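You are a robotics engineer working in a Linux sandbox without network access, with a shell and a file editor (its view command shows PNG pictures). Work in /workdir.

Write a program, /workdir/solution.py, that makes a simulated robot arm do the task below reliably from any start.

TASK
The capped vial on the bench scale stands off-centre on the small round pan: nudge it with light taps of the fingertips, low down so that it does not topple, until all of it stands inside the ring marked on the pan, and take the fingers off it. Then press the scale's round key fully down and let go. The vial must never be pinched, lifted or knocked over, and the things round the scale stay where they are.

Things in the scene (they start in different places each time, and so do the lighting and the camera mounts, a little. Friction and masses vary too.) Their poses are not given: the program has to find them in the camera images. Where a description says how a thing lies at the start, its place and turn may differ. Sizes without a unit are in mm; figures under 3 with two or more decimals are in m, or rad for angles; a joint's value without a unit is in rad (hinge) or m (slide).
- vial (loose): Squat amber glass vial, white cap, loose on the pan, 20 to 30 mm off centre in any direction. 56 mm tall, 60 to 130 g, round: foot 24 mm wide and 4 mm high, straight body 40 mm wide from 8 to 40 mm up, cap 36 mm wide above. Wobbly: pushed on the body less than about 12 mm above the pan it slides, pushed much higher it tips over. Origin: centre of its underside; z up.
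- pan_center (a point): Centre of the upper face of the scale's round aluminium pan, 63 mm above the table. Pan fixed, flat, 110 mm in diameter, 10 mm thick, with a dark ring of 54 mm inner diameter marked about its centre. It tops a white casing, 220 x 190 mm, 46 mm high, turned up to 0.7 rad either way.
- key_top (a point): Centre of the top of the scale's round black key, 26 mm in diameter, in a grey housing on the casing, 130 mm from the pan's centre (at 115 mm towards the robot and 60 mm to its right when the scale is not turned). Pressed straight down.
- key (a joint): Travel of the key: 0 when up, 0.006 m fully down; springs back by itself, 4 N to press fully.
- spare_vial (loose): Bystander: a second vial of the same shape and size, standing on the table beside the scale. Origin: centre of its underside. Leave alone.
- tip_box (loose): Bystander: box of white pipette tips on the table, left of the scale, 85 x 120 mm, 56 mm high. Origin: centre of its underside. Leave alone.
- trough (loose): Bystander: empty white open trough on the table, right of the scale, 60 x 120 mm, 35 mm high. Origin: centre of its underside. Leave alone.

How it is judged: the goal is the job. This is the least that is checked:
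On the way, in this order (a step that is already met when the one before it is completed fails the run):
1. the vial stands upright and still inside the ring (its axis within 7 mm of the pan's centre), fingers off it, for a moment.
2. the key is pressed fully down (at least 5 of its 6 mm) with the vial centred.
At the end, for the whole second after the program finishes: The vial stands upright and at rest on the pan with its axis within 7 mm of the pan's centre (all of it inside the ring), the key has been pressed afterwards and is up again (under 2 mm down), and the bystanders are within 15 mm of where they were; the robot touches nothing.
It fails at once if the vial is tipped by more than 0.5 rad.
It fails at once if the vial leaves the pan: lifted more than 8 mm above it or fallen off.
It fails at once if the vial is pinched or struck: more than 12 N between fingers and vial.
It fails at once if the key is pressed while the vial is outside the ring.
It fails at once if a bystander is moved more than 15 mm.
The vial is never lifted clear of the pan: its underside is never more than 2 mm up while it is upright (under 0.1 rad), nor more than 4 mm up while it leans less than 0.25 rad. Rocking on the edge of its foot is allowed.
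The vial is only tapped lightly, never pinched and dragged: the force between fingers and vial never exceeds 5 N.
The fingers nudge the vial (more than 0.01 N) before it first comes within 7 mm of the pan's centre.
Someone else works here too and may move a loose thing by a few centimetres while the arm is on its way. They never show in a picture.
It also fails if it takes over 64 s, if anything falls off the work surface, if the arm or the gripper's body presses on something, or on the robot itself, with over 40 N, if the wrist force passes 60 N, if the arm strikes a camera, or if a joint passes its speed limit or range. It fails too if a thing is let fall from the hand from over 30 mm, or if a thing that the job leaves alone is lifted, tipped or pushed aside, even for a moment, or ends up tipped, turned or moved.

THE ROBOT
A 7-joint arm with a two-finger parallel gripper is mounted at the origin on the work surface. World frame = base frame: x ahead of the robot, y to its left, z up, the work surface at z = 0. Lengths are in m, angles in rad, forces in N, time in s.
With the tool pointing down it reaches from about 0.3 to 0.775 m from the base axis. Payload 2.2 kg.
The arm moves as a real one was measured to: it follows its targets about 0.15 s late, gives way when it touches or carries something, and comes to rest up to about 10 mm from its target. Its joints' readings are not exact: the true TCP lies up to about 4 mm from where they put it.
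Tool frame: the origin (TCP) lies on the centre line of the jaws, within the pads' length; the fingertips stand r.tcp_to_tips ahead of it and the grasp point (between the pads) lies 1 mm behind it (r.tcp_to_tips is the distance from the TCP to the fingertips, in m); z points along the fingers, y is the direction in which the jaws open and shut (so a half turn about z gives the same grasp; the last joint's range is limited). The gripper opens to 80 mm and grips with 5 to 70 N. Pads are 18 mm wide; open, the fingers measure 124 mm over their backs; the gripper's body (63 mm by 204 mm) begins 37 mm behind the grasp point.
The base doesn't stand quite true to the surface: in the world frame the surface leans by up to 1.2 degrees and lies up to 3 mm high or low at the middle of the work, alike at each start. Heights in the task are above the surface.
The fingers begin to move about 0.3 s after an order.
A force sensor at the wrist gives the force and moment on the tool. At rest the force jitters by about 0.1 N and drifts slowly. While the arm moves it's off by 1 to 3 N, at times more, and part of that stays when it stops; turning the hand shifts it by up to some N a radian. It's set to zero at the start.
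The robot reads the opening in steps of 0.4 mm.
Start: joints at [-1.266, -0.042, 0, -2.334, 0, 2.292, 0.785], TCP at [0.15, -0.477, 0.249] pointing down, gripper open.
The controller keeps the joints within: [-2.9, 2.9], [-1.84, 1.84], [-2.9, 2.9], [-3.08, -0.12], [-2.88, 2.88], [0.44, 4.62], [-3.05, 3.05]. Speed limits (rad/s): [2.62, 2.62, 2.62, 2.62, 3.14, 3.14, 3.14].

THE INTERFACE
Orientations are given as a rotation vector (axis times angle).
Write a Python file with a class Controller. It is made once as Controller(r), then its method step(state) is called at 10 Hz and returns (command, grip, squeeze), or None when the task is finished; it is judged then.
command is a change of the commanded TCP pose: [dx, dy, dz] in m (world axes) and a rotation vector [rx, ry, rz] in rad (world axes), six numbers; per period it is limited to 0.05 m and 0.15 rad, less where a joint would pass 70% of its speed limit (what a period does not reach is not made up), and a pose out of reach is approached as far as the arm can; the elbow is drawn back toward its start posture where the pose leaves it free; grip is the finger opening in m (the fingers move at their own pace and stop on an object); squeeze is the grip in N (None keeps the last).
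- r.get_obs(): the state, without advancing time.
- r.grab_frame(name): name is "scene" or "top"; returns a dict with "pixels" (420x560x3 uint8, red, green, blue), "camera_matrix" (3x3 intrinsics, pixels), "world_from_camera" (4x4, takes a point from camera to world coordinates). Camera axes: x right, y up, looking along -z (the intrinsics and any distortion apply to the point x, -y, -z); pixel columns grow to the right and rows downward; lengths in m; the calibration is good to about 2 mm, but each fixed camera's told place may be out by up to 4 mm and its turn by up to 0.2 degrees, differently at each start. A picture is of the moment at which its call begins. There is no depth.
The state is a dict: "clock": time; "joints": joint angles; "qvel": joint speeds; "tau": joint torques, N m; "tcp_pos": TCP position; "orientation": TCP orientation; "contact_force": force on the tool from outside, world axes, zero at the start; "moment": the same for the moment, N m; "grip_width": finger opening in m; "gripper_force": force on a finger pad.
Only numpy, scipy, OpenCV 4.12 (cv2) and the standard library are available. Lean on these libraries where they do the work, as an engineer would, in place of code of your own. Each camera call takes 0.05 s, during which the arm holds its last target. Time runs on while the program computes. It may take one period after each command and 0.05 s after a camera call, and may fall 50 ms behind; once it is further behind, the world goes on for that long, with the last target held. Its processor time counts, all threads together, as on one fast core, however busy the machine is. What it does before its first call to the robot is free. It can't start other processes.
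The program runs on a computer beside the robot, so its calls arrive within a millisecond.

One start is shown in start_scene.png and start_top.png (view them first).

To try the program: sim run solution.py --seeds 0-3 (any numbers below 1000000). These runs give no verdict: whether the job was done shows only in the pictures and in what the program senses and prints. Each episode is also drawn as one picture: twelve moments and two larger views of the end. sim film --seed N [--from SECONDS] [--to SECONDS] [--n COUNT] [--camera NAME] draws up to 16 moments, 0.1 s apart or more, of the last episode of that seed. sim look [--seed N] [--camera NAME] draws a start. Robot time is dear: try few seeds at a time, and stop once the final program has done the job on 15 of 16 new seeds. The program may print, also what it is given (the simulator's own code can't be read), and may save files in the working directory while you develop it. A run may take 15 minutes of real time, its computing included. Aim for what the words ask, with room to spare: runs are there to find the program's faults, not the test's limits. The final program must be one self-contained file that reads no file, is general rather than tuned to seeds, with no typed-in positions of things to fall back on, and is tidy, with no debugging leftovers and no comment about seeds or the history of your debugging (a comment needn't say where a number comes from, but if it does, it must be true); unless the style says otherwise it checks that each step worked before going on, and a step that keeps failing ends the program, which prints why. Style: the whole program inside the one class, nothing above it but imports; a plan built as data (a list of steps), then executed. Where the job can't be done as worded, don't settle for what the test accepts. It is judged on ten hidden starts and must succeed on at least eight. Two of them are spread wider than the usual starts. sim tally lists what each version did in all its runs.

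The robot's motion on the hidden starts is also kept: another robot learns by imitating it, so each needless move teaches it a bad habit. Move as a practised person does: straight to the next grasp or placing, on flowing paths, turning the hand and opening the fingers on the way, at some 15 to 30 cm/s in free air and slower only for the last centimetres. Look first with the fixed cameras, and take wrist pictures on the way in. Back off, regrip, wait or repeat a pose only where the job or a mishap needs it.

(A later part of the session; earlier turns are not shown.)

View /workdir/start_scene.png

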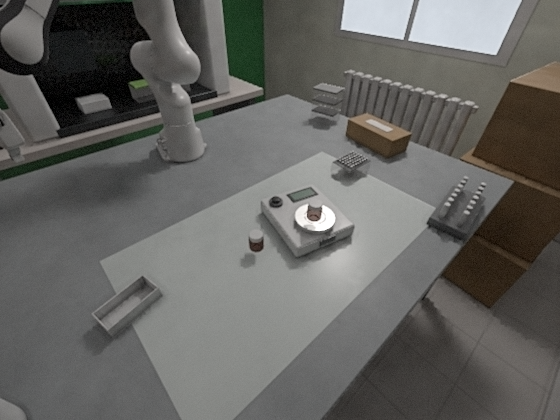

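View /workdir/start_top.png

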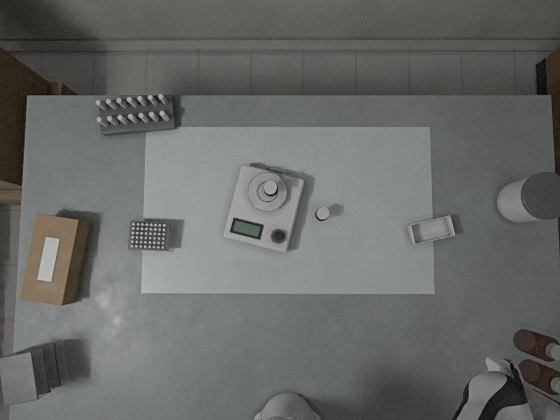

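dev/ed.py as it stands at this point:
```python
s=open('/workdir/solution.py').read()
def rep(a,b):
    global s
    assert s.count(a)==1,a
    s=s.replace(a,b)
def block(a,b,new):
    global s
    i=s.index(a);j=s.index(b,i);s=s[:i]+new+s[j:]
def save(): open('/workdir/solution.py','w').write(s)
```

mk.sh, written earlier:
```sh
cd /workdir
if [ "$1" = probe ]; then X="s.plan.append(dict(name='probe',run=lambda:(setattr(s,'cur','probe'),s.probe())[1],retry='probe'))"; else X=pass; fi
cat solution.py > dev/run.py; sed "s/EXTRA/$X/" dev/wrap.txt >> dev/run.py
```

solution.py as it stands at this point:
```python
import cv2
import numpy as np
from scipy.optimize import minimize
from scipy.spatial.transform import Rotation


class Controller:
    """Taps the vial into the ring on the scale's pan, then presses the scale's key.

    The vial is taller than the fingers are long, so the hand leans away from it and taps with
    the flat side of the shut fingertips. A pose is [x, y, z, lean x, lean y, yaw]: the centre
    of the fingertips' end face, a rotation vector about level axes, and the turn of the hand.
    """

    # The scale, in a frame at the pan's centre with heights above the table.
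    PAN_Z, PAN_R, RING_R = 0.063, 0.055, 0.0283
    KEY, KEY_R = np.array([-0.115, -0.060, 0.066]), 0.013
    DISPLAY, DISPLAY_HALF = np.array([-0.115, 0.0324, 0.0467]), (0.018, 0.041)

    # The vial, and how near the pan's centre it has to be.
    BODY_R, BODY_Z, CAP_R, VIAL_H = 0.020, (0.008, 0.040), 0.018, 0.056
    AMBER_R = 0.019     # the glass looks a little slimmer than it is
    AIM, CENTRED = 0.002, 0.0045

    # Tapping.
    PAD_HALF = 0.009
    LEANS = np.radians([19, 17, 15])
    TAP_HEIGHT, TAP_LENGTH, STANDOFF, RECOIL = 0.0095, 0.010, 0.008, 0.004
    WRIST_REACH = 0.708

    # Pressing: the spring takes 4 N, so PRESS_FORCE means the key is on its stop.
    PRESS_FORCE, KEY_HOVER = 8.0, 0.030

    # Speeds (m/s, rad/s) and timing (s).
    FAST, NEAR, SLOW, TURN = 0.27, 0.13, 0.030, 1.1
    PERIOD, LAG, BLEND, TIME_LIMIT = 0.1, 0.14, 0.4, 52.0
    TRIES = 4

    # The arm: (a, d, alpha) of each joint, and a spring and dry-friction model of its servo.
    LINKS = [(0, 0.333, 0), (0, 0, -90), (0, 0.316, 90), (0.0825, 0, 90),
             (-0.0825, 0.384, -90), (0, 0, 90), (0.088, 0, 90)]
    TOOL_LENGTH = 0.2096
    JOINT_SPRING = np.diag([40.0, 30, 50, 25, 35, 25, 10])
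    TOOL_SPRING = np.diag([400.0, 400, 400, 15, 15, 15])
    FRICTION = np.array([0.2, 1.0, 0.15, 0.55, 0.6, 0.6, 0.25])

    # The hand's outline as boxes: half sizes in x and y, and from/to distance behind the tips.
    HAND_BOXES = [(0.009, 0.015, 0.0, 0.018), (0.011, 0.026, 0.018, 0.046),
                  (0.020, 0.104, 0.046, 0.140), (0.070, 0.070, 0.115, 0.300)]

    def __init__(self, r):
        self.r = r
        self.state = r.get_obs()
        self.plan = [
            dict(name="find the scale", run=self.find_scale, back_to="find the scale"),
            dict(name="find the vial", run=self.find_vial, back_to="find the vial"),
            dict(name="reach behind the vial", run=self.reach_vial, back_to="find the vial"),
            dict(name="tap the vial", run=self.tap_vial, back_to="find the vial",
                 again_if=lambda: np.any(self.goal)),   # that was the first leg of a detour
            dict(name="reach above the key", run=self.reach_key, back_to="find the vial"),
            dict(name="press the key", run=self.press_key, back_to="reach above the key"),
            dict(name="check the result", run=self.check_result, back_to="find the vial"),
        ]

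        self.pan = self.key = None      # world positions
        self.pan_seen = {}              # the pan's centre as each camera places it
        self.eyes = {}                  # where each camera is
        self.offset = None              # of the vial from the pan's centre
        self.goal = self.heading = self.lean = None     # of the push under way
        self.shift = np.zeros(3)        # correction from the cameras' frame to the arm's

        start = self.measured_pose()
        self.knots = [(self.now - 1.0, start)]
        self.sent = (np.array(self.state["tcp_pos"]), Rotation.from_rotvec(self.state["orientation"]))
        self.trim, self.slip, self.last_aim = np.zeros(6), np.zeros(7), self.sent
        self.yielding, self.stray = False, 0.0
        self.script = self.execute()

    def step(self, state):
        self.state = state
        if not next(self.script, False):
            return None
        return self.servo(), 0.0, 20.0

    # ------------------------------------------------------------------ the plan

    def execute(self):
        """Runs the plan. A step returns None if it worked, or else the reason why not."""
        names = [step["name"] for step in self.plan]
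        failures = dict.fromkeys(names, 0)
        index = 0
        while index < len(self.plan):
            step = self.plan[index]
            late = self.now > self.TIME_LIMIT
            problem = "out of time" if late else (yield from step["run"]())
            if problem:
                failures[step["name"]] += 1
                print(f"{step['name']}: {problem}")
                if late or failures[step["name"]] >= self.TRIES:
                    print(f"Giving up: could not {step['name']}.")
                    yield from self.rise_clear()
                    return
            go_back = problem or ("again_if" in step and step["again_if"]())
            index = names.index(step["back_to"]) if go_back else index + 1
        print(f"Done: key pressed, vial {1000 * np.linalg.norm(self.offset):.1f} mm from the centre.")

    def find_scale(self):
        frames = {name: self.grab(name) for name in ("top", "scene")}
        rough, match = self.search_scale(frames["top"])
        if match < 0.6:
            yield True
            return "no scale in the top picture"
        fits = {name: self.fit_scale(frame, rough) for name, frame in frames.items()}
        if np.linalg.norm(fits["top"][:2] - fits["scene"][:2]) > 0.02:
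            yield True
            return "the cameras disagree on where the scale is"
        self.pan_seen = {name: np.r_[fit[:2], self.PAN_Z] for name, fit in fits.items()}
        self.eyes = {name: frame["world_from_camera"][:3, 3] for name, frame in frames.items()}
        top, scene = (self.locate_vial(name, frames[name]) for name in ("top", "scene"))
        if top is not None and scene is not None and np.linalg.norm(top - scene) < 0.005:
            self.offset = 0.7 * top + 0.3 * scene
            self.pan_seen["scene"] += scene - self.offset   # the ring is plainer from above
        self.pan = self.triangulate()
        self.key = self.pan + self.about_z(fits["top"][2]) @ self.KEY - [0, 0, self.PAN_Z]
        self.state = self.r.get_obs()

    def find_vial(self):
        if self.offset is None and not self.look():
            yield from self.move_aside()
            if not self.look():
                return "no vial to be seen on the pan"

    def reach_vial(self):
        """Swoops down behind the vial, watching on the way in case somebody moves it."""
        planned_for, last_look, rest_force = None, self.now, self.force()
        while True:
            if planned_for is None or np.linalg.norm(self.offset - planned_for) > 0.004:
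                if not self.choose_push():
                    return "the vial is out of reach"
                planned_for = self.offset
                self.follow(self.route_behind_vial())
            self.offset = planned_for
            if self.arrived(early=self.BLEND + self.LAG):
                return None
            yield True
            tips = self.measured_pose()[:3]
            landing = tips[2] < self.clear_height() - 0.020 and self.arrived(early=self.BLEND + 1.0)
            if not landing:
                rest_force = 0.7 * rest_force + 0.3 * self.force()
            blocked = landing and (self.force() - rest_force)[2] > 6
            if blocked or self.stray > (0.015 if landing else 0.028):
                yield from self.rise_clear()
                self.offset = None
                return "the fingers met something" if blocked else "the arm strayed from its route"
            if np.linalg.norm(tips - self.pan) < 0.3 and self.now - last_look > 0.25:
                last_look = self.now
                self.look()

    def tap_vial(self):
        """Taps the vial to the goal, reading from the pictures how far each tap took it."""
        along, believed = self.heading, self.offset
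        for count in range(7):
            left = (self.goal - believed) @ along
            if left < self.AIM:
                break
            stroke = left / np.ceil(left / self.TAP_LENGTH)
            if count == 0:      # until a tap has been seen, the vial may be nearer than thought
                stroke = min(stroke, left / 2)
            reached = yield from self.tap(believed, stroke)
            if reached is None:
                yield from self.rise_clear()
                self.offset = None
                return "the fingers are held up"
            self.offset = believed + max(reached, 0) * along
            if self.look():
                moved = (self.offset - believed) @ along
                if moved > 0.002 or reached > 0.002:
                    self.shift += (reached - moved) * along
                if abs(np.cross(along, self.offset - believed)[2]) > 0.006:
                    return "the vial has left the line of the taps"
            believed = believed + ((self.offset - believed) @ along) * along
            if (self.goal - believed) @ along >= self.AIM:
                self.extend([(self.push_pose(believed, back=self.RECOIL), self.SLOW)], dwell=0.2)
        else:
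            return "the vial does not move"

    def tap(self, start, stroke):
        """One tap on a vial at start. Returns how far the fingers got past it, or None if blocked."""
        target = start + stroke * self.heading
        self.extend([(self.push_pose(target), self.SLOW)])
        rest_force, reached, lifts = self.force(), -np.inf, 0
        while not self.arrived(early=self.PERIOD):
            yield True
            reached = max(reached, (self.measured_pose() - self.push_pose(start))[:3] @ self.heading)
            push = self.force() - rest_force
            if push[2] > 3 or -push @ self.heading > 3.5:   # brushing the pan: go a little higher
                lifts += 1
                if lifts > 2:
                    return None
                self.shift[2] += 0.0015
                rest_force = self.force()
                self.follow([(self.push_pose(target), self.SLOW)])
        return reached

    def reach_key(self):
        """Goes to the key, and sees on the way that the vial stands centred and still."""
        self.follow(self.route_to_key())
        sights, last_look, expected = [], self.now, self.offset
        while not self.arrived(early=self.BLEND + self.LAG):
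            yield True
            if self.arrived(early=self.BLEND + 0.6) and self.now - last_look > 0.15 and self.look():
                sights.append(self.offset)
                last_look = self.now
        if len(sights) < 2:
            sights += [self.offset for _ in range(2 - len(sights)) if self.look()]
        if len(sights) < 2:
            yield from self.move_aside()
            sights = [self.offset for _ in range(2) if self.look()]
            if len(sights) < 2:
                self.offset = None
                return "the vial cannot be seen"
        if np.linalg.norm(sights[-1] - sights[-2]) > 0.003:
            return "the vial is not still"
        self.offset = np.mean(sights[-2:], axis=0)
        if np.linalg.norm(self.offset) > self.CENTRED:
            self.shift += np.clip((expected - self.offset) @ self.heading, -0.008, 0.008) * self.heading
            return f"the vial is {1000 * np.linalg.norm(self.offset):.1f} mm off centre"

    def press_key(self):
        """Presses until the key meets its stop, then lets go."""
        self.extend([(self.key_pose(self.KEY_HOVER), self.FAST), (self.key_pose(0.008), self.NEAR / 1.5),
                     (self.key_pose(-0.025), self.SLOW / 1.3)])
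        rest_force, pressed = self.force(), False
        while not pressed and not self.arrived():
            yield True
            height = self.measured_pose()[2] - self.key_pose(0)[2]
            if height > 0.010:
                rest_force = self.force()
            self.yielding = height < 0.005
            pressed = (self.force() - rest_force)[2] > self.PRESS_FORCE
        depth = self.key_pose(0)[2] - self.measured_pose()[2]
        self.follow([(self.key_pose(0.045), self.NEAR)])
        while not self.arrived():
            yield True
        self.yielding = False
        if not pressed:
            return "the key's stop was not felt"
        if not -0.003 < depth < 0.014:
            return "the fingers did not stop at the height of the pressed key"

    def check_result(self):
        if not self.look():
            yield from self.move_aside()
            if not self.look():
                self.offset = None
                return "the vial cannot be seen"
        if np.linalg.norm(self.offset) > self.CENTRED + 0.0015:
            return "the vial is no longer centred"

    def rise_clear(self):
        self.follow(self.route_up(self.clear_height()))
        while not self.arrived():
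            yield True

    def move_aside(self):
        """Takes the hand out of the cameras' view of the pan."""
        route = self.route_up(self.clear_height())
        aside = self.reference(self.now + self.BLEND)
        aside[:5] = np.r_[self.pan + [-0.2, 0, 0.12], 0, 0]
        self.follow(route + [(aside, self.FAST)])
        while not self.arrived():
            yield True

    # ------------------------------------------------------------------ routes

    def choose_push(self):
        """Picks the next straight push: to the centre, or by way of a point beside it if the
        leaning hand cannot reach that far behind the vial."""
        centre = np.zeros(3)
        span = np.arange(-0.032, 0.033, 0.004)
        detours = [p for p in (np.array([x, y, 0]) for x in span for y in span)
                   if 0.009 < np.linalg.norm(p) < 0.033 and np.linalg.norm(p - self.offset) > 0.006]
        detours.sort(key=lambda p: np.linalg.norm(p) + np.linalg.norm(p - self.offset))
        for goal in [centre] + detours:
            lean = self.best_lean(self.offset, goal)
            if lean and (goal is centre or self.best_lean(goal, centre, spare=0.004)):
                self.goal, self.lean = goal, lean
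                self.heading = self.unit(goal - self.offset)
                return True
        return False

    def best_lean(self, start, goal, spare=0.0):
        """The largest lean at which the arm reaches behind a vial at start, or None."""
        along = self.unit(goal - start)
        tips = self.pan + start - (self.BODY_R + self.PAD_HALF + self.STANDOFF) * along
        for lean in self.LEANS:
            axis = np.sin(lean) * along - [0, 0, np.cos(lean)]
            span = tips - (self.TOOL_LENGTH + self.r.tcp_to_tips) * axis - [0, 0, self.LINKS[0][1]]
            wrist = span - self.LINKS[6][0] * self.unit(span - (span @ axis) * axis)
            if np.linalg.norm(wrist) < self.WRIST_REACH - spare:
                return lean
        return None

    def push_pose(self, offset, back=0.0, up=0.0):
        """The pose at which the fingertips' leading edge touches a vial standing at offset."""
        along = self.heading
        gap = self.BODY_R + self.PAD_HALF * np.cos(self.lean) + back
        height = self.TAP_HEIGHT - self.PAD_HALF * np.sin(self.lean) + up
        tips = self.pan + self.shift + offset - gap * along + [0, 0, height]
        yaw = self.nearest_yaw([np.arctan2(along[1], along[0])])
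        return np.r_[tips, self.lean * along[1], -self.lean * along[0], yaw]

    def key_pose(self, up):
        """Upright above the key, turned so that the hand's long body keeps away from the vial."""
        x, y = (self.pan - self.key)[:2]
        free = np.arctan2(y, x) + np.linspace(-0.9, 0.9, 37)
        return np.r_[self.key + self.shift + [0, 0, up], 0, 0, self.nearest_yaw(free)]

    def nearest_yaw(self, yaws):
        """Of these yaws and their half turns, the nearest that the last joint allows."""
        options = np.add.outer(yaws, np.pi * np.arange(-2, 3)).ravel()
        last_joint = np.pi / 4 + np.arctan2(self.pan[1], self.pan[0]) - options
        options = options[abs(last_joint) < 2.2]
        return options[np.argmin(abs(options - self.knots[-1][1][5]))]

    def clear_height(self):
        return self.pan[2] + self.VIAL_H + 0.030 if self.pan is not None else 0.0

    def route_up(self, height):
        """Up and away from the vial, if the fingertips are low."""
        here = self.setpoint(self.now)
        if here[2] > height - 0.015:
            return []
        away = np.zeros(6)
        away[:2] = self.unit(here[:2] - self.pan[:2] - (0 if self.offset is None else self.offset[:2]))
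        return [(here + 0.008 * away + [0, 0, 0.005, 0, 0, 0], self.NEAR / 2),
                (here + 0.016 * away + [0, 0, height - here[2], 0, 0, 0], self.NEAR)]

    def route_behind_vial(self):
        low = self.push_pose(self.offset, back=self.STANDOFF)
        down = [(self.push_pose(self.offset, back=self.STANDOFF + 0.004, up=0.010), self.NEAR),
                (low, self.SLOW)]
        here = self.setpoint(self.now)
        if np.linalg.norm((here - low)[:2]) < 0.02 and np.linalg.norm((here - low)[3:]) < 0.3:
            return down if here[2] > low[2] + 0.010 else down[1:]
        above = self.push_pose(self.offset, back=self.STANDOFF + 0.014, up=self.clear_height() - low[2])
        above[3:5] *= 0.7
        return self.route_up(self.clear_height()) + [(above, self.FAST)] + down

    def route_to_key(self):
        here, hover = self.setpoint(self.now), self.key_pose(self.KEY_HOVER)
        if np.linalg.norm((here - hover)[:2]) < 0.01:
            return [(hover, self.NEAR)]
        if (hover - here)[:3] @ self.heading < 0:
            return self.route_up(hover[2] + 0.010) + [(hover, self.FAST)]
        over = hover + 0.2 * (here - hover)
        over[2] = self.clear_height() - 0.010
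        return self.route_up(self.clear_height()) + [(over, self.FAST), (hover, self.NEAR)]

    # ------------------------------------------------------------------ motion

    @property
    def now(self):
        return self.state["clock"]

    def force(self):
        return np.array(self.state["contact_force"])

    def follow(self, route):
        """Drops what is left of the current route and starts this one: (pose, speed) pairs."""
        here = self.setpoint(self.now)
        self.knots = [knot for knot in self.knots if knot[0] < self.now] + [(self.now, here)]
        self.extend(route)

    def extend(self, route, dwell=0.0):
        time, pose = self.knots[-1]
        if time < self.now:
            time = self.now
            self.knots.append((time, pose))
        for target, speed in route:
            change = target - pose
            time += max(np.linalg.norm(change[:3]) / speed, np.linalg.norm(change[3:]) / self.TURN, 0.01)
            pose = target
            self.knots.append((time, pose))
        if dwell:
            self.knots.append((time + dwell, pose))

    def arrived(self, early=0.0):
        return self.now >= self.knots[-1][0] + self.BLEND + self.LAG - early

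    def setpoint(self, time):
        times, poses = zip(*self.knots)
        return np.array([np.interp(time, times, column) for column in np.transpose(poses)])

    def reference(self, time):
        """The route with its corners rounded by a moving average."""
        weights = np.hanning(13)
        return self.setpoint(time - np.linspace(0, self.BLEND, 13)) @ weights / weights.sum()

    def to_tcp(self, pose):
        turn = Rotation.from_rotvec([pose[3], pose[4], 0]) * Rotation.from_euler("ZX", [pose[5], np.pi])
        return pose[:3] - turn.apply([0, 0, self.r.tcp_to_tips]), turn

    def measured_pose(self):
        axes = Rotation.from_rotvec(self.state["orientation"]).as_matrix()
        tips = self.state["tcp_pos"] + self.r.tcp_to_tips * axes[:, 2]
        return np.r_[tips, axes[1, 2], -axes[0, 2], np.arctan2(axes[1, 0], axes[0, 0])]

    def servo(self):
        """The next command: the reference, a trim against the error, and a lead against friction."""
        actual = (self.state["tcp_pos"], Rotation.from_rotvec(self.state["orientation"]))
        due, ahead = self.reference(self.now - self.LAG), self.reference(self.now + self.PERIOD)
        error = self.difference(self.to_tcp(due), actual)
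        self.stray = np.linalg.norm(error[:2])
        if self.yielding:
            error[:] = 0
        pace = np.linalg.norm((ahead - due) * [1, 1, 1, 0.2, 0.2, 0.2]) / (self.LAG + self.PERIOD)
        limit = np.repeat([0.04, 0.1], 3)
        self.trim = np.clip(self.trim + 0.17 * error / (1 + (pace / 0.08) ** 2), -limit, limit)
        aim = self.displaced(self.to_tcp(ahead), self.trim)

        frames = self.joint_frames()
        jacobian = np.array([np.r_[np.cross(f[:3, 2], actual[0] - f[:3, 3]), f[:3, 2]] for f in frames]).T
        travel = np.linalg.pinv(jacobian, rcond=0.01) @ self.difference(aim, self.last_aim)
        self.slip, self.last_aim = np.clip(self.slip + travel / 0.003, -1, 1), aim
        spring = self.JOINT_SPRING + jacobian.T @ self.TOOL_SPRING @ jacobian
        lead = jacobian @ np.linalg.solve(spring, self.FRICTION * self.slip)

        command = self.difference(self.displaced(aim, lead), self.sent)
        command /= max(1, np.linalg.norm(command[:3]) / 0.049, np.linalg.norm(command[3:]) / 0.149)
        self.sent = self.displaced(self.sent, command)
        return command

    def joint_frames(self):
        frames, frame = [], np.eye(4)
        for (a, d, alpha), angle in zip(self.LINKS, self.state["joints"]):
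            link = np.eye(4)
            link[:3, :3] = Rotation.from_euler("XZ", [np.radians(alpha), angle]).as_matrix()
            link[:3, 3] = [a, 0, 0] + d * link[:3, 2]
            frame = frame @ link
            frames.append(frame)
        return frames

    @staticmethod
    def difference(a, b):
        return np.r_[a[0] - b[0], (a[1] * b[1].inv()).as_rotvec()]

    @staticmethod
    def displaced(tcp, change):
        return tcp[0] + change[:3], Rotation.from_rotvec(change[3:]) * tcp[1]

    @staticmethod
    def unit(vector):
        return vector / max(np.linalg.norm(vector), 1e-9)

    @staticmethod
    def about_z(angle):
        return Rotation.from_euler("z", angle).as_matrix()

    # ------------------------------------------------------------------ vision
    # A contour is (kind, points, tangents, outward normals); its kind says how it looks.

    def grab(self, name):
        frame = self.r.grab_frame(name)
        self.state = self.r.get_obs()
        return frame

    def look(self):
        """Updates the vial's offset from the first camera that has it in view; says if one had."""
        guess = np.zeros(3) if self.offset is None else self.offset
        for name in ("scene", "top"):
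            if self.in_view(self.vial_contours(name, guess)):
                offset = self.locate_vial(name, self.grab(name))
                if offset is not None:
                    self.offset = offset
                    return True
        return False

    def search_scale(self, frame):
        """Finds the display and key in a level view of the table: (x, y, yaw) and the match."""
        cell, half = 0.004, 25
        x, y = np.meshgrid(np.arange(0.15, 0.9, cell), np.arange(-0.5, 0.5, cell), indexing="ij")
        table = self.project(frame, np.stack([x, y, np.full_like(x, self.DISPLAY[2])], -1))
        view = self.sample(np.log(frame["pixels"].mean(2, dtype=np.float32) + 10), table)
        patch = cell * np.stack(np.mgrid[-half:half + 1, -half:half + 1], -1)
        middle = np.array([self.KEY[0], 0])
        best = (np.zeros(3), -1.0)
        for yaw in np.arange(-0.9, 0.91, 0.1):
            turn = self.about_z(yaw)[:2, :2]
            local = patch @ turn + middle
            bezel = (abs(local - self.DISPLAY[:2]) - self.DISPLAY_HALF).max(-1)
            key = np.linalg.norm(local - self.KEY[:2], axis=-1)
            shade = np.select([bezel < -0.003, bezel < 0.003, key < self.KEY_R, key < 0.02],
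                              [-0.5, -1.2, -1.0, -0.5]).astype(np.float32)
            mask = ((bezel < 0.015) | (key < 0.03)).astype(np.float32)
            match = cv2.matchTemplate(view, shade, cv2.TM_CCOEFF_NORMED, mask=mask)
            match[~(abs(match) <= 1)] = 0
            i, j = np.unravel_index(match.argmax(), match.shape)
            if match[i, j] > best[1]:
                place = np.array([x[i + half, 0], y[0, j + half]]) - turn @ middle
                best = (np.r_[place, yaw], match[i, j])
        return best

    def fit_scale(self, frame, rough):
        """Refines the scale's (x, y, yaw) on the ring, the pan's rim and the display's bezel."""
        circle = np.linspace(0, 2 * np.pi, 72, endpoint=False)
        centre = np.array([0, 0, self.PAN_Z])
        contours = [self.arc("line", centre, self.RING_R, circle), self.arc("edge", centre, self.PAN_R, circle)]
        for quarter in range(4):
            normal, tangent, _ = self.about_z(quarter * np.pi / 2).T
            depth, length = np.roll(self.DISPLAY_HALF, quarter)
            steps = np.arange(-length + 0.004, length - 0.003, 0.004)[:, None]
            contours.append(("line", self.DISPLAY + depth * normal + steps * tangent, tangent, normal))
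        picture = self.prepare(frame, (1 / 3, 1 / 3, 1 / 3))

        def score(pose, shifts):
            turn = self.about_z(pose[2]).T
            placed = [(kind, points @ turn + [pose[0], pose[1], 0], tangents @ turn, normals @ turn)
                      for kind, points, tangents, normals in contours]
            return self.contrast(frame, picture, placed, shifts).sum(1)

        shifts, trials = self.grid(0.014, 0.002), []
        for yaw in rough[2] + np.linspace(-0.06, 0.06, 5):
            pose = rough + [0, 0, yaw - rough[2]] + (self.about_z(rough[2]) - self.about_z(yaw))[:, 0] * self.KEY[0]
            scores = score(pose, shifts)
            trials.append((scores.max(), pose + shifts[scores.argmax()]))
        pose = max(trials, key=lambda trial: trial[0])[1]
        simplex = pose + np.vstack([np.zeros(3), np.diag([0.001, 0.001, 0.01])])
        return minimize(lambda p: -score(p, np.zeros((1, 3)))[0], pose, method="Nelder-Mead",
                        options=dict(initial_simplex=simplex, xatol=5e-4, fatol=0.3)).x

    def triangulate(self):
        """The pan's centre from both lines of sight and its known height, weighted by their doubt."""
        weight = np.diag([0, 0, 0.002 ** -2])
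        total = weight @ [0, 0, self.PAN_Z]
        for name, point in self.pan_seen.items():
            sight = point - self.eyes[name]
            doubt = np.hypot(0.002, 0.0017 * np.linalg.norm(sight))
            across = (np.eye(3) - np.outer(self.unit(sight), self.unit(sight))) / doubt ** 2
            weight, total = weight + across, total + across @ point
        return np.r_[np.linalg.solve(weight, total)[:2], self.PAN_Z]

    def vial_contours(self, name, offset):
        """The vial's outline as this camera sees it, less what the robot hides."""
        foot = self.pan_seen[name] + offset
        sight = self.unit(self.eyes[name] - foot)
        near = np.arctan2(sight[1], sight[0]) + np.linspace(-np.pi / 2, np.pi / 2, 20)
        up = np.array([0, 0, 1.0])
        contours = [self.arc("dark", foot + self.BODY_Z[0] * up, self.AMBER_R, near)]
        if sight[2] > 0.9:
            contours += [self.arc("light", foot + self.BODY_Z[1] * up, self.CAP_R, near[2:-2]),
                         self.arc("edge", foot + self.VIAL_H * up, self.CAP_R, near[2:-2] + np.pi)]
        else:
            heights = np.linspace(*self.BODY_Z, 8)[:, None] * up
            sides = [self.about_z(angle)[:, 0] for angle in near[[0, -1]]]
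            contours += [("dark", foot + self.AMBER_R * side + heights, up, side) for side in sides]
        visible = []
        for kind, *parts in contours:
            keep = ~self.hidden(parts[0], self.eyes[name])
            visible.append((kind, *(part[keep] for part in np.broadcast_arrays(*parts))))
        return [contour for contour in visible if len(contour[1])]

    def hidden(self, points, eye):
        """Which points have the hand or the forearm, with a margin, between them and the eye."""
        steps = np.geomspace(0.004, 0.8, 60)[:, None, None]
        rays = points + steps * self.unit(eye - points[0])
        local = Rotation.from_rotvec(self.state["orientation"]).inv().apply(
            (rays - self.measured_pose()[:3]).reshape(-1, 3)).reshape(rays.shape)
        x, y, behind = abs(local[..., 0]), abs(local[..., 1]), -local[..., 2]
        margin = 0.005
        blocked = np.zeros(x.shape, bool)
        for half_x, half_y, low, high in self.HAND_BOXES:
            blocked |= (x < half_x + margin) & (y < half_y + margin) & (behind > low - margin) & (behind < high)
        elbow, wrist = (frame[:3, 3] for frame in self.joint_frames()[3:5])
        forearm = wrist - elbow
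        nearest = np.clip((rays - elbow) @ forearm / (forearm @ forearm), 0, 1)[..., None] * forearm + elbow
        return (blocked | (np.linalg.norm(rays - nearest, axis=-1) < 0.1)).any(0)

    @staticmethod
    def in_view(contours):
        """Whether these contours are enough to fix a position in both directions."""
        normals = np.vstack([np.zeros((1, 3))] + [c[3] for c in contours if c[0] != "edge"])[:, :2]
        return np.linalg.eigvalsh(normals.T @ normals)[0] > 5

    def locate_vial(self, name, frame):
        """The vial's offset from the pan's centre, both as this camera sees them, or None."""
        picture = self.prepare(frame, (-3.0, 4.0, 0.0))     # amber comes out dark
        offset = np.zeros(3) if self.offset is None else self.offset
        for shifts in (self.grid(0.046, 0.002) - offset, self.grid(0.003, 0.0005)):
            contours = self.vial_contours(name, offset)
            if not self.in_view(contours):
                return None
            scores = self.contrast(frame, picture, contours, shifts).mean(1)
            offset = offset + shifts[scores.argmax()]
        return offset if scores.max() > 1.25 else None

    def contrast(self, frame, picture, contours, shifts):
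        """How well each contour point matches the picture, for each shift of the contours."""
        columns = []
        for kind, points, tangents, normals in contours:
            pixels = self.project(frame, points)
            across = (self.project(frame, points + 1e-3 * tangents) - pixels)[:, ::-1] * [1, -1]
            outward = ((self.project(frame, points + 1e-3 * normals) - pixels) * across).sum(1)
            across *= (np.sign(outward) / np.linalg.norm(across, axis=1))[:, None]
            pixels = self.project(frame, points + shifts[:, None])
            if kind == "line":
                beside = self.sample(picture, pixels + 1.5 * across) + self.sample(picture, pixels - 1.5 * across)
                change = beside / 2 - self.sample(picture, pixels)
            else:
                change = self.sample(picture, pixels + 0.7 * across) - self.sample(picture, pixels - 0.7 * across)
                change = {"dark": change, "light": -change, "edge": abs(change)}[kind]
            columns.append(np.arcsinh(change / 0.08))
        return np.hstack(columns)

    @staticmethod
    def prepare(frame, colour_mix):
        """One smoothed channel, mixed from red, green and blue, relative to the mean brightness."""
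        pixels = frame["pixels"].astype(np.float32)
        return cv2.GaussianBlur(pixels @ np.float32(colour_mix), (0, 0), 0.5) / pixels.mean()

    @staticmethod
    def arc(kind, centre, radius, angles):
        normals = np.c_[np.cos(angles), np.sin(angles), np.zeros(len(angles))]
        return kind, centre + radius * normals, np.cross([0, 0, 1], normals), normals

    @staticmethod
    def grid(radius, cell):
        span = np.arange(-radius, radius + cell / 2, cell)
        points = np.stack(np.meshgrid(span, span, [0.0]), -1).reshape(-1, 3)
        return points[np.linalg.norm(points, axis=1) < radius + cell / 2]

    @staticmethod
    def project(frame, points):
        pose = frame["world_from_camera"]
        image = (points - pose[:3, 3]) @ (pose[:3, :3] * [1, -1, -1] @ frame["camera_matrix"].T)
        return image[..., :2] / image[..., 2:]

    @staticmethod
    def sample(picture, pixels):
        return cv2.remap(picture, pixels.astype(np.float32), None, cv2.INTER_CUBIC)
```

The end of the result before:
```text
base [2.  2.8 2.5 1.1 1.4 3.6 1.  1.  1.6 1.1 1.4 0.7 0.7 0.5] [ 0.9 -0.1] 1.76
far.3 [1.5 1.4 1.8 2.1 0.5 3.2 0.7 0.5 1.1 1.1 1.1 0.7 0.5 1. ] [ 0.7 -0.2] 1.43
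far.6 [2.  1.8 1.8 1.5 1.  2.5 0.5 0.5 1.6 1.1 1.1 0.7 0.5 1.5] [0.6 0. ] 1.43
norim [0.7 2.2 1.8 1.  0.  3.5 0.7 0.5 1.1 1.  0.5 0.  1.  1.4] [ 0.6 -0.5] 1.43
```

```bash
cd /workdir/dev; python3 - <<'E'
from ed import *
rep('''        contours = [self.arc("line", centre, self.RING_R, circle), self.arc("edge", centre, self.PAN_R, circle)]
''','''        x, y = frame["world_from_camera"][:2, 3] - rough[:2]
        rim = circle[np.cos(circle + rough[2] - np.arctan2(y, x)) < 0.6]    # the near rim shows two edges
        contours = [self.arc("line", centre, self.RING_R, circle), self.arc("edge", centre, self.PAN_R, rim)]
''')
rep("np.linalg.norm(top - scene) < 0.005","np.linalg.norm(top - scene) < 0.007")
rep("0.7 * top + 0.3 * scene","0.8 * top + 0.2 * scene")
rep("RECOIL = 0.0095,","RECOIL = 0.010,")
rep("AIM, CENTRED = 0.002, 0.0045","AIM, CENTRED = 0.002, 0.0044")
rep('''        detours.sort(key=lambda p: np.linalg.norm(p) + np.linalg.norm(p - self.offset))
''','''        detours.sort(key=self.detour_cost)
''')
rep('''    def best_lean(''','''    def detour_cost(self, point):
        """The length of both pushes, with a price on turning the hand between them."""
        legs = (point - self.offset, -point)
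        first, second = (self.nearest_yaw([np.arctan2(leg[1], leg[0])]) for leg in legs)
        return sum(np.linalg.norm(leg) for leg in legs) + 0.008 * abs(second - first)

    def best_lean(''')
rep('''        centre = np.zeros(3)
        span = np.arange(-0.032, 0.033, 0.004)
        detours = [p for p in (np.array([x, y, 0]) for x in span for y in span)
                   if 0.009 < np.linalg.norm(p) < 0.033 and np.linalg.norm(p - self.offset) > 0.006]
''','''        centre = np.zeros(3)
        detours = [point for point in self.grid(0.032, 0.004)
                   if np.linalg.norm(point) > 0.009 and np.linalg.norm(point - self.offset) > 0.006]
''')
save()
E
cd ..; sh dev/mk.sh
cp dev/run.py dev/inj1.py; cat >> dev/inj1.py <<'E'
    def triangulate(s):
        p=super().triangulate(); return p-.008*s.unit(s.offset)+.004*np.cross([0,0,1],s.unit(s.offset))
E
cp dev/run.py dev/inj2.py; cat >> dev/inj2.py <<'E'
    def look(s):
        return super().look() if s.now>3.0 else False
    def find_scale(s):
        yield from super().find_scale()
        s.offset=s.about_z(2.0)@s.offset
E
sim run dev/inj1.py --seeds 29; sim run dev/inj2.py --seeds 21; sim run dev/run.py --seeds 27
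```

```text
seed 29: ran (15.35 s, 0.25 s of it while the program computed)
  peaks (forces smoothed over 0.04 s; joint_speed as a share of its limit): {'wrist_N': 14.81, 'joint_speed': 0.56}
  printed:
    reach above the key: the vial is 6.7 mm off centre
    Done: key pressed, vial 1.1 mm from the centre.
    0.1fh(top):18.0,2.0 q2.2 | 0.1fh:19.5,1.0 q2.5 | 2.0rb:19.0,1.5 q2.5 | 2.2rb:19.0,1.5 q2.5 | 2.6rb:19.0,1.5 q2.5 | 3.0rb:19.0,1.5 q2.5 | 3.3rb:17.0,2.5 q2.7 | 7.3ra:-6.0,-3.0 q2.6 | 7.6ra:-6.0,-3.0 q2.6 | 7.8ra:-6.0,-3.0 q2.5 | 8.2rb:-6.0,-3.0 q2.6 | 8.6rb:-6.0,-3.0 q2.6 | 8.9rb:-5.5,-3.0 q2.5 | 9.2rb:-6.0,-3.0 q2.5 | 9.6rb:-6.0,-3.0 q2.5 | 10.7te:2.0,-0.5 q2.2 | 11.0ra:1.5,-0.5 q2.0 | 11.2ra:1.0,0.5 q2.4 | 11.5ra:1.0,0.5 q2.5 | 14.1ct:1.0,0.5 q2.5
    shift [ 5.2 -0.4  0. ] tag 589_-60 T 14.1 lean 19.0
seed 29 drawn, picture: /workdir/pics/film_27_29.png
1 run
seed 21: ran (19.93 s, 0.13 s of it while the program computed)
  peaks (forces smoothed over 0.04 s; joint_speed as a share of its limit): {'wrist_N': 13.81, 'joint_speed': 0.54}
  printed:
    reach above the key: the vial is 29.2 mm off centre
    Done: key pressed, vial 4.3 mm from the centre.
    0.1fh(top):-28.5,-6.5 q2.0 | 0.1fh:-27.5,-6.5 q2.7 | 3.2rb:None q2.5 | 8.7ra:-29.0,-6.0 q2.6 | 9.0ra:-28.5,-6.5 q2.6 | 9.2ra:-28.5,-6.5 q2.6 | 9.6rb:-28.5,-6.5 q2.5 | 9.9rb:-28.5,-6.5 q2.6 | 10.3rb:-28.5,-6.5 q2.6 | 10.6rb:-28.5,-6.5 q2.7 | 11.0rb:-28.5,-6.5 q2.6 | 11.3rb:-28.5,-6.5 q2.6 | 11.7rb:-28.5,-6.5 q2.6 | 12.8te:-15.0,-0.5 q2.1 | 14.0te:-8.5,1.5 q2.0 | 15.2te:-2.5,4.0 q2.1 | 15.6ra:-1.5,4.5 q2.1 | 15.8ra:-1.0,3.5 q2.3 | 16.1ra:-1.5,4.5 q2.4 | 18.6ct:-1.5,4.0 q2.5
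    shift [ 3.2 -6.7  0. ] tag 642_7 T 18.6 lean 19.0
seed 21 drawn, picture: /workdir/pics/film_28_21.png
1 run
seed 27: ran (16.37 s, 0.17 s of it while the program computed)
  peaks (forces smoothed over 0.04 s; joint_speed as a share of its limit): {'wrist_N': 12.22, 'joint_speed': 0.66}
  printed:
    Done: key pressed, vial 3.2 mm from the centre.
    0.1fh(top):7.5,3.0 q2.1 | 0.1fh:6.0,3.0 q2.3 | 2.6rb:7.5,2.5 q2.3 | 3.0rb:7.5,2.5 q2.3 | 3.3rb:6.5,4.0 q2.7 | 7.0rb:7.0,13.0 q2.6 | 7.3rb:7.5,12.5 q2.5 | 7.7rb:7.0,12.5 q2.5 | 8.0rb:8.0,12.0 q2.4 | 8.4rb:8.0,12.0 q2.3 | 9.4te:3.5,8.0 q1.8 | 10.8te:-1.5,2.5 q1.8 | 12.0ra:-1.5,3.0 q2.4 | 12.3ra:-1.5,3.5 q2.4 | 12.5ra:-1.0,3.0 q2.5 | 15.1ct:-1.0,3.0 q2.5
    shift [-0.1 -0.1  0. ] tag 706_74 T 15.1 lean 19.0
seed 27 drawn, picture: /workdir/pics/film_29_27.png
1 run
```

```bash
cd /workdir/dev; python3 - <<'E'
from ed import *
block("    def look(self","    def search_scale",'''    def look(self):
        """Updates the vial's offset. True if it was found, False if its place is in view but it
        was not found, None if the robot hides that place from both cameras."""
        guess = np.zeros(3) if self.offset is None else self.offset
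        found = None
        for name in ("scene", "top"):
            if self.in_view(self.vial_contours(name, guess)):
                offset = self.locate_vial(name, self.grab(name))
                if offset is not None:
                    self.offset = offset
                    return True
                found = False
        return found

''')
block("    def locate_vial","    def contrast",'''    def locate_vial(self, name, frame):
        """The vial's offset from the pan's centre, both as this camera sees them, or None."""
        picture = self.prepare(frame, (-3.0, 4.0, 0.0))     # amber comes out dark
        guess = np.zeros(3) if self.offset is None else self.offset
        contours = self.vial_contours(name, guess)
        if not contours:
            return None
        places = self.grid(0.046, 0.002)
        scores = self.contrast(frame, picture, contours, places - guess).mean(1)
        offset = places[scores.argmax()]
        contours = self.vial_contours(name, offset)
        if self.in_view(contours):
            shifts = self.grid(0.003, 0.0005)
            scores = self.contrast(frame, picture, contours, shifts).mean(1)
            offset = offset + shifts[scores.argmax()]
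        return offset if scores.max() > 1.25 else None

''')
block("            blocked = landing and","    def tap_vial",'''            problem = None
            if landing and (self.force() - rest_force)[2] > 6:
                problem = "the fingers met something"
            elif self.stray > (0.015 if landing else 0.028):
                problem = "the arm strayed from its route"
            elif np.linalg.norm(tips - self.pan) < 0.3 and self.now - last_look > 0.25:
                last_look = self.now
                if self.look() is False:
                    problem = "the vial is no longer where it was"
            if problem:
                yield from self.rise_clear()
                self.offset = None
                return problem

''')
block("            if self.look():\n                moved","            if (self.goal - believed) @ along >= self.AIM",'''            if self.look():
                moved = (self.offset - believed) @ along
                drift = self.offset - believed - moved * along
                if np.linalg.norm(drift) > 0.006 or abs(reached - moved) > 0.015:
                    return "the vial did not go the way it was tapped"
                if moved > 0.002 or reached > 0.002:
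                    self.shift += (reached - moved) * along
                if np.linalg.norm(drift) > 0.002:   # keep the middle of the fingertips behind it
                    believed = believed + drift
            believed = believed + ((self.offset - believed) @ along) * along
''')
rep('''            self.shift += np.clip((expected - self.offset) @ self.heading, -0.008, 0.008) * self.heading
''','''            if np.linalg.norm(expected - self.offset) < 0.012:
                self.shift += ((expected - self.offset) @ self.heading) * self.heading
''')
rep("(pace / 0.08)","(pace / 0.05)")
rep("0.030, 1.1","0.030, 1.0")
rep('''        command /= max(1, np.linalg.norm(command[:3]) / 0.049, np.linalg.norm(command[3:]) / 0.149)
''','''        command[:3] /= max(1, np.linalg.norm(command[:3]) / 0.045)
        command[3:] /= max(1, np.linalg.norm(command[3:]) / 0.135)
''')
save()
E
cd ..; sh dev/mk.sh
cp dev/run.py dev/inj2.py; cat >> dev/inj2.py <<'E'
    def look(s):
        return super().look() if s.now>3.0 else None
    def find_scale(s):
        yield from super().find_scale()
        s.offset=s.about_z(2.0)@s.offset
E
sim run dev/inj2.py --seeds 21; sim run dev/run.py --seeds 39;  sim run dev/run.py --seeds 25-26; sed -n 1,330p solution.py
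```

```text
seed 21: ran (14.43 s, 0.13 s of it while the program computed)
  peaks (forces smoothed over 0.04 s; joint_speed as a share of its limit): {'wrist_N': 14.39, 'joint_speed': 0.39}
  printed:
    Done: key pressed, vial 2.9 mm from the centre.
    0.1fh(top):-28.5,-6.5 q2.0 | 0.1fh:-27.5,-6.5 q2.7 | 3.2rb:-28.0,-6.0 q2.5 | 3.8rb(top):-27.5,-5.5 q1.9 | 4.5rb:-29.5,-6.0 q2.5 | 4.8rb:-28.5,-6.0 q2.6 | 5.2rb:-28.5,-6.5 q2.6 | 5.5rb:-28.5,-6.5 q2.6 | 5.9rb:-28.5,-6.5 q2.6 | 7.0te:-17.0,-7.5 q2.2 | 8.4te:-9.0,-5.0 q2.0 | 9.7te:2.5,-3.5 q2.0 | 10.1ra:3.0,-3.5 q2.1 | 10.3ra:2.5,-3.0 q2.1 | 10.6ra:2.5,-3.5 q2.3 | 13.1ct:1.5,-2.5 q2.5
    shift [-0.2 -0.   0. ] tag 642_7 T 13.1 lean 19.0
seed 21 drawn, picture: /workdir/pics/film_30_21.png
1 run
seed 39: ran (17.37 s, 0.17 s of it while the program computed)
  peaks (forces smoothed over 0.04 s; joint_speed as a share of its limit): {'wrist_N': 16.85, 'joint_speed': 0.64}
  printed:
    reach above the key: the vial is not still
    Done: key pressed, vial 1.5 mm from the centre.
    0.1fh(top):-8.5,-26.0 q2.2 | 0.1fh:-8.5,-26.5 q2.0 | 2.3rb:-9.0,-26.0 q2.0 | 2.7rb:-9.0,-26.0 q1.9 | 3.0rb:-9.0,-26.0 q1.9 | 3.4rb:-9.0,-23.5 q1.7 | 3.7rb:-8.5,-26.0 q2.0 | 7.9ra(top):-2.0,-26.0 q1.4 | 8.1ra:-2.0,4.0 q1.9 | 8.5rb:-1.5,3.0 q1.8 | 8.8rb:-2.0,3.0 q1.8 | 9.2rb:-1.5,3.0 q1.8 | 9.5rb:-2.0,3.5 q1.8 | 9.9rb:-2.0,3.0 q1.8 | 10.2rb:-1.5,3.0 q1.7 | 10.6rb:-2.0,3.0 q1.8 | 11.4te:-2.0,1.5 q1.9 | 12.5te:0.0,-1.5 q1.9 | 13.0ra:0.0,-1.5 q1.7 | 13.3ra:0.0,-1.5 q1.7 | 13.5ra:0.0,-1.5 q1.8 | 16.1ct:0.0,-1.5 q1.9
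    shift [ 0.4 -0.9  0. ] tag 602_-69 T 16.1 lean 19.0
seed 39 drawn, picture: /workdir/pics/film_31_39.png
1 run
seed 25: ran (10.12 s, 0.17 s of it while the program computed)
  peaks (forces smoothed over 0.04 s; joint_speed as a share of its limit): {'wrist_N': 15.48, 'joint_speed': 0.34}
  printed:
    Done: key pressed, vial 1.0 mm from the centre.
    0.1fh(top):-15.5,5.0 q2.1 | 0.1fh:-15.0,5.0 q2.5 | 1.8rb:-15.5,5.0 q2.4 | 2.2rb:-15.5,5.0 q2.4 | 2.5rb:-15.5,5.0 q2.3 | 2.9rb:-15.0,4.5 q2.4 | 3.2rb:-15.0,4.5 q2.4 | 4.3te:-7.5,2.0 q2.3 | 5.5te:-0.5,0.0 q2.2 | 5.9ra:-0.5,0.0 q2.3 | 6.1ra:-0.5,0.0 q2.3 | 6.4ra:-0.5,-0.5 q2.3 | 8.8ct:-1.0,0.0 q2.4
    shift [ 1.4 -0.5  0. ] tag 637_-217 T 8.8 lean 19.0
seed 26: ran (11.77 s, 0.17 s of it while the program computed)
  peaks (forces smoothed over 0.04 s; joint_speed as a share of its limit): {'wrist_N': 13.06, 'joint_speed': 0.3}
  printed:
    Done: key pressed, vial 3.0 mm from the centre.
    0.1fh(top):-10.5,-22.5 q2.4 | 0.1fh:-10.5,-23.0 q3.2 | 2.2rb:-10.0,-23.0 q3.1 | 2.6rb:-10.0,-23.0 q3.1 | 2.9rb:-10.0,-23.0 q3.1 | 3.3rb:-10.0,-23.0 q3.1 | 3.6rb:-10.0,-23.0 q3.1 | 4.7te:-4.0,-14.0 q3.0 | 5.9te:0.0,-6.0 q3.0 | 7.1te:3.0,-0.5 q2.9 | 7.4ra:3.0,-0.5 q3.0 | 7.7ra:3.0,-0.5 q3.0 | 7.9ra:3.0,-0.5 q3.0 | 10.5ct:3.0,-0.5 q2.9
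    shift [-0.8 -1.8  0. ] tag 622_-109 T 10.5 lean 19.0
seed 25 drawn, picture: /workdir/pics/film_33_25.png
seed 26 drawn, picture: /workdir/pics/film_33_26.png
2 run
import cv2
import numpy as np
from scipy.optimize import minimize
from scipy.spatial.transform import Rotation


class Controller:
    """Taps the vial into the ring on the scale's pan, then presses the scale's key.

    The vial is taller than the fingers are long, so the hand leans away from it and taps with
    the flat side of the shut fingertips. A pose is [x, y, z, lean x, lean y, yaw]: the centre
    of the fingertips' end face, a rotation vector about level axes, and the turn of the hand.
    """

    # The scale, in a frame at the pan's centre with heights above the table.
    PAN_Z, PAN_R, RING_R = 0.063, 0.055, 0.0283
    KEY, KEY_R = np.array([-0.115, -0.060, 0.066]), 0.013
    DISPLAY, DISPLAY_HALF = np.array([-0.115, 0.0324, 0.0467]), (0.018, 0.041)

    # The vial, and how near the pan's centre it has to be.
    BODY_R, BODY_Z, CAP_R, VIAL_H = 0.020, (0.008, 0.040), 0.018, 0.056
    AMBER_R = 0.019     # the glass looks a little slimmer than it is
    AIM, CENTRED = 0.002, 0.0044

    # Tapping.
    PAD_HALF = 0.009
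    LEANS = np.radians([19, 17, 15])
    TAP_HEIGHT, TAP_LENGTH, STANDOFF, RECOIL = 0.010, 0.010, 0.008, 0.004
    WRIST_REACH = 0.708

    # Pressing: the spring takes 4 N, so PRESS_FORCE means the key is on its stop.
    PRESS_FORCE, KEY_HOVER = 8.0, 0.030

    # Speeds (m/s, rad/s) and timing (s).
    FAST, NEAR, SLOW, TURN = 0.27, 0.13, 0.030, 1.0
    PERIOD, LAG, BLEND, TIME_LIMIT = 0.1, 0.14, 0.4, 52.0
    TRIES = 4

    # The arm: (a, d, alpha) of each joint, and a spring and dry-friction model of its servo.
    LINKS = [(0, 0.333, 0), (0, 0, -90), (0, 0.316, 90), (0.0825, 0, 90),
             (-0.0825, 0.384, -90), (0, 0, 90), (0.088, 0, 90)]
    TOOL_LENGTH = 0.2096
    JOINT_SPRING = np.diag([40.0, 30, 50, 25, 35, 25, 10])
    TOOL_SPRING = np.diag([400.0, 400, 400, 15, 15, 15])
    FRICTION = np.array([0.2, 1.0, 0.15, 0.55, 0.6, 0.6, 0.25])

    # The hand's outline as boxes: half sizes in x and y, and from/to distance behind the tips.
    HAND_BOXES = [(0.009, 0.015, 0.0, 0.018), (0.011, 0.026, 0.018, 0.046),
                  (0.020, 0.104, 0.046, 0.140), (0.070, 0.070, 0.115, 0.300)]

    def __init__(self, r):
        self.r = r
        self.state = r.get_obs()
        self.plan = [
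            dict(name="find the scale", run=self.find_scale, back_to="find the scale"),
            dict(name="find the vial", run=self.find_vial, back_to="find the vial"),
            dict(name="reach behind the vial", run=self.reach_vial, back_to="find the vial"),
            dict(name="tap the vial", run=self.tap_vial, back_to="find the vial",
                 again_if=lambda: np.any(self.goal)),   # that was the first leg of a detour
            dict(name="reach above the key", run=self.reach_key, back_to="find the vial"),
            dict(name="press the key", run=self.press_key, back_to="reach above the key"),
            dict(name="check the result", run=self.check_result, back_to="find the vial"),
        ]

        self.pan = self.key = None      # world positions
        self.pan_seen = {}              # the pan's centre as each camera places it
        self.eyes = {}                  # where each camera is
        self.offset = None              # of the vial from the pan's centre
        self.goal = self.heading = self.lean = None     # of the push under way
        self.shift = np.zeros(3)        # correction from the cameras' frame to the arm's

        start = self.measured_pose()
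        self.knots = [(self.now - 1.0, start)]
        self.sent = (np.array(self.state["tcp_pos"]), Rotation.from_rotvec(self.state["orientation"]))
        self.trim, self.slip, self.last_aim = np.zeros(6), np.zeros(7), self.sent
        self.yielding, self.stray = False, 0.0
        self.script = self.execute()

    def step(self, state):
        self.state = state
        if not next(self.script, False):
            return None
        return self.servo(), 0.0, 20.0

    # ------------------------------------------------------------------ the plan

    def execute(self):
        """Runs the plan. A step returns None if it worked, or else the reason why not."""
        names = [step["name"] for step in self.plan]
        failures = dict.fromkeys(names, 0)
        index = 0
        while index < len(self.plan):
            step = self.plan[index]
            late = self.now > self.TIME_LIMIT
            problem = "out of time" if late else (yield from step["run"]())
            if problem:
                failures[step["name"]] += 1
                print(f"{step['name']}: {problem}")
                if late or failures[step["name"]] >= self.TRIES:
                    print(f"Giving up: could not {step['name']}.")
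                    yield from self.rise_clear()
                    return
            go_back = problem or ("again_if" in step and step["again_if"]())
            index = names.index(step["back_to"]) if go_back else index + 1
        print(f"Done: key pressed, vial {1000 * np.linalg.norm(self.offset):.1f} mm from the centre.")

    def find_scale(self):
        frames = {name: self.grab(name) for name in ("top", "scene")}
        rough, match = self.search_scale(frames["top"])
        if match < 0.6:
            yield True
            return "no scale in the top picture"
        fits = {name: self.fit_scale(frame, rough) for name, frame in frames.items()}
        if np.linalg.norm(fits["top"][:2] - fits["scene"][:2]) > 0.02:
            yield True
            return "the cameras disagree on where the scale is"
        self.pan_seen = {name: np.r_[fit[:2], self.PAN_Z] for name, fit in fits.items()}
        self.eyes = {name: frame["world_from_camera"][:3, 3] for name, frame in frames.items()}
        top, scene = (self.locate_vial(name, frames[name]) for name in ("top", "scene"))
        if top is not None and scene is not None and np.linalg.norm(top - scene) < 0.007:
            self.offset = 0.8 * top + 0.2 * scene
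            self.pan_seen["scene"] += scene - self.offset   # the ring is plainer from above
        self.pan = self.triangulate()
        self.key = self.pan + self.about_z(fits["top"][2]) @ self.KEY - [0, 0, self.PAN_Z]
        self.state = self.r.get_obs()

    def find_vial(self):
        if self.offset is None and not self.look():
            yield from self.move_aside()
            if not self.look():
                return "no vial to be seen on the pan"

    def reach_vial(self):
        """Swoops down behind the vial, watching on the way in case somebody moves it."""
        planned_for, last_look, rest_force = None, self.now, self.force()
        while True:
            if planned_for is None or np.linalg.norm(self.offset - planned_for) > 0.004:
                if not self.choose_push():
                    return "the vial is out of reach"
                planned_for = self.offset
                self.follow(self.route_behind_vial())
            self.offset = planned_for
            if self.arrived(early=self.BLEND + self.LAG):
                return None
            yield True
            tips = self.measured_pose()[:3]
            landing = tips[2] < self.clear_height() - 0.020 and self.arrived(early=self.BLEND + 1.0)
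            if not landing:
                rest_force = 0.7 * rest_force + 0.3 * self.force()
            problem = None
            if landing and (self.force() - rest_force)[2] > 6:
                problem = "the fingers met something"
            elif self.stray > (0.015 if landing else 0.028):
                problem = "the arm strayed from its route"
            elif np.linalg.norm(tips - self.pan) < 0.3 and self.now - last_look > 0.25:
                last_look = self.now
                if self.look() is False:
                    problem = "the vial is no longer where it was"
            if problem:
                yield from self.rise_clear()
                self.offset = None
                return problem

    def tap_vial(self):
        """Taps the vial to the goal, reading from the pictures how far each tap took it."""
        along, believed = self.heading, self.offset
        for count in range(7):
            left = (self.goal - believed) @ along
            if left < self.AIM:
                break
            stroke = left / np.ceil(left / self.TAP_LENGTH)
            if count == 0:      # until a tap has been seen, the vial may be nearer than thought
                stroke = min(stroke, left / 2)
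            reached = yield from self.tap(believed, stroke)
            if reached is None:
                yield from self.rise_clear()
                self.offset = None
                return "the fingers are held up"
            self.offset = believed + max(reached, 0) * along
            if self.look():
                moved = (self.offset - believed) @ along
                drift = self.offset - believed - moved * along
                if np.linalg.norm(drift) > 0.006 or abs(reached - moved) > 0.015:
                    return "the vial did not go the way it was tapped"
                if moved > 0.002 or reached > 0.002:
                    self.shift += (reached - moved) * along
                if np.linalg.norm(drift) > 0.002:   # keep the middle of the fingertips behind it
                    believed = believed + drift
            believed = believed + ((self.offset - believed) @ along) * along
            if (self.goal - believed) @ along >= self.AIM:
                self.extend([(self.push_pose(believed, back=self.RECOIL), self.SLOW)], dwell=0.2)
        else:
            return "the vial does not move"

    def tap(self, start, stroke):
        """One tap on a vial at start. Returns how far the fingers got past it, or None if blocked."""
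        target = start + stroke * self.heading
        self.extend([(self.push_pose(target), self.SLOW)])
        rest_force, reached, lifts = self.force(), -np.inf, 0
        while not self.arrived(early=self.PERIOD):
            yield True
            reached = max(reached, (self.measured_pose() - self.push_pose(start))[:3] @ self.heading)
            push = self.force() - rest_force
            if push[2] > 3 or -push @ self.heading > 3.5:   # brushing the pan: go a little higher
                lifts += 1
                if lifts > 2:
                    return None
                self.shift[2] += 0.0015
                rest_force = self.force()
                self.follow([(self.push_pose(target), self.SLOW)])
        return reached

    def reach_key(self):
        """Goes to the key, and sees on the way that the vial stands centred and still."""
        self.follow(self.route_to_key())
        sights, last_look, expected = [], self.now, self.offset
        while not self.arrived(early=self.BLEND + self.LAG):
            yield True
            if self.arrived(early=self.BLEND + 0.6) and self.now - last_look > 0.15 and self.look():
                sights.append(self.offset)
                last_look = self.now
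        if len(sights) < 2:
            sights += [self.offset for _ in range(2 - len(sights)) if self.look()]
        if len(sights) < 2:
            yield from self.move_aside()
            sights = [self.offset for _ in range(2) if self.look()]
            if len(sights) < 2:
                self.offset = None
                return "the vial cannot be seen"
        if np.linalg.norm(sights[-1] - sights[-2]) > 0.003:
            return "the vial is not still"
        self.offset = np.mean(sights[-2:], axis=0)
        if np.linalg.norm(self.offset) > self.CENTRED:
            if np.linalg.norm(expected - self.offset) < 0.012:
                self.shift += ((expected - self.offset) @ self.heading) * self.heading
            return f"the vial is {1000 * np.linalg.norm(self.offset):.1f} mm off centre"

    def press_key(self):
        """Presses until the key meets its stop, then lets go."""
        self.extend([(self.key_pose(self.KEY_HOVER), self.FAST), (self.key_pose(0.008), self.NEAR / 1.5),
                     (self.key_pose(-0.025), self.SLOW / 1.3)])
        rest_force, pressed = self.force(), False
        while not pressed and not self.arrived():
            yield True
            height = self.measured_pose()[2] - self.key_pose(0)[2]
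            if height > 0.010:
                rest_force = self.force()
            self.yielding = height < 0.005
            pressed = (self.force() - rest_force)[2] > self.PRESS_FORCE
        depth = self.key_pose(0)[2] - self.measured_pose()[2]
        self.follow([(self.key_pose(0.045), self.NEAR)])
        while not self.arrived():
            yield True
        self.yielding = False
        if not pressed:
            return "the key's stop was not felt"
        if not -0.003 < depth < 0.014:
            return "the fingers did not stop at the height of the pressed key"

    def check_result(self):
        if not self.look():
            yield from self.move_aside()
            if not self.look():
                self.offset = None
                return "the vial cannot be seen"
        if np.linalg.norm(self.offset) > self.CENTRED + 0.0015:
            return "the vial is no longer centred"

    def rise_clear(self):
        self.follow(self.route_up(self.clear_height()))
        while not self.arrived():
            yield True

    def move_aside(self):
        """Takes the hand out of the cameras' view of the pan."""
        route = self.route_up(self.clear_height())
        aside = self.reference(self.now + self.BLEND)
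        aside[:5] = np.r_[self.pan + [-0.2, 0, 0.12], 0, 0]
        self.follow(route + [(aside, self.FAST)])
        while not self.arrived():
            yield True

    # ------------------------------------------------------------------ routes

    def choose_push(self):
        """Picks the next straight push: to the centre, or by way of a point beside it if the
        leaning hand cannot reach that far behind the vial."""
        centre = np.zeros(3)
        detours = [point for point in self.grid(0.032, 0.004)
                   if np.linalg.norm(point) > 0.009 and np.linalg.norm(point - self.offset) > 0.006]
        detours.sort(key=self.detour_cost)
        for goal in [centre] + detours:
            lean = self.best_lean(self.offset, goal)
            if lean and (goal is centre or self.best_lean(goal, centre, spare=0.004)):
                self.goal, self.lean = goal, lean
                self.heading = self.unit(goal - self.offset)
                return True
        return False

    def detour_cost(self, point):
        """The length of both pushes, with a price on turning the hand between them."""
        legs = (point - self.offset, -point)
        first, second = (self.nearest_yaw([np.arctan2(leg[1], leg[0])]) for leg in legs)
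        return sum(np.linalg.norm(leg) for leg in legs) + 0.008 * abs(second - first)

    def best_lean(self, start, goal, spare=0.0):
        """The largest lean at which the arm reaches behind a vial at start, or None."""
        along = self.unit(goal - start)
        tips = self.pan + start - (self.BODY_R + self.PAD_HALF + self.STANDOFF) * along
        for lean in self.LEANS:
            axis = np.sin(lean) * along - [0, 0, np.cos(lean)]
            span = tips - (self.TOOL_LENGTH + self.r.tcp_to_tips) * axis - [0, 0, self.LINKS[0][1]]
            wrist = span - self.LINKS[6][0] * self.unit(span - (span @ axis) * axis)
            if np.linalg.norm(wrist) < self.WRIST_REACH - spare:
                return lean
        return None

    def push_pose(self, offset, back=0.0, up=0.0):
        """The pose at which the fingertips' leading edge touches a vial standing at offset."""
        along = self.heading
        gap = self.BODY_R + self.PAD_HALF * np.cos(self.lean) + back
        height = self.TAP_HEIGHT - self.PAD_HALF * np.sin(self.lean) + up
        tips = self.pan + self.shift + offset - gap * along + [0, 0, height]
        yaw = self.nearest_yaw([np.arctan2(along[1], along[0])])
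        return np.r_[tips, self.lean * along[1], -self.lean * along[0], yaw]

    def key_pose(self, up):
        """Upright above the key, turned so that the hand's long body keeps away from the vial."""
        x, y = (self.pan - self.key)[:2]
        free = np.arctan2(y, x) + np.linspace(-0.9, 0.9, 37)
```

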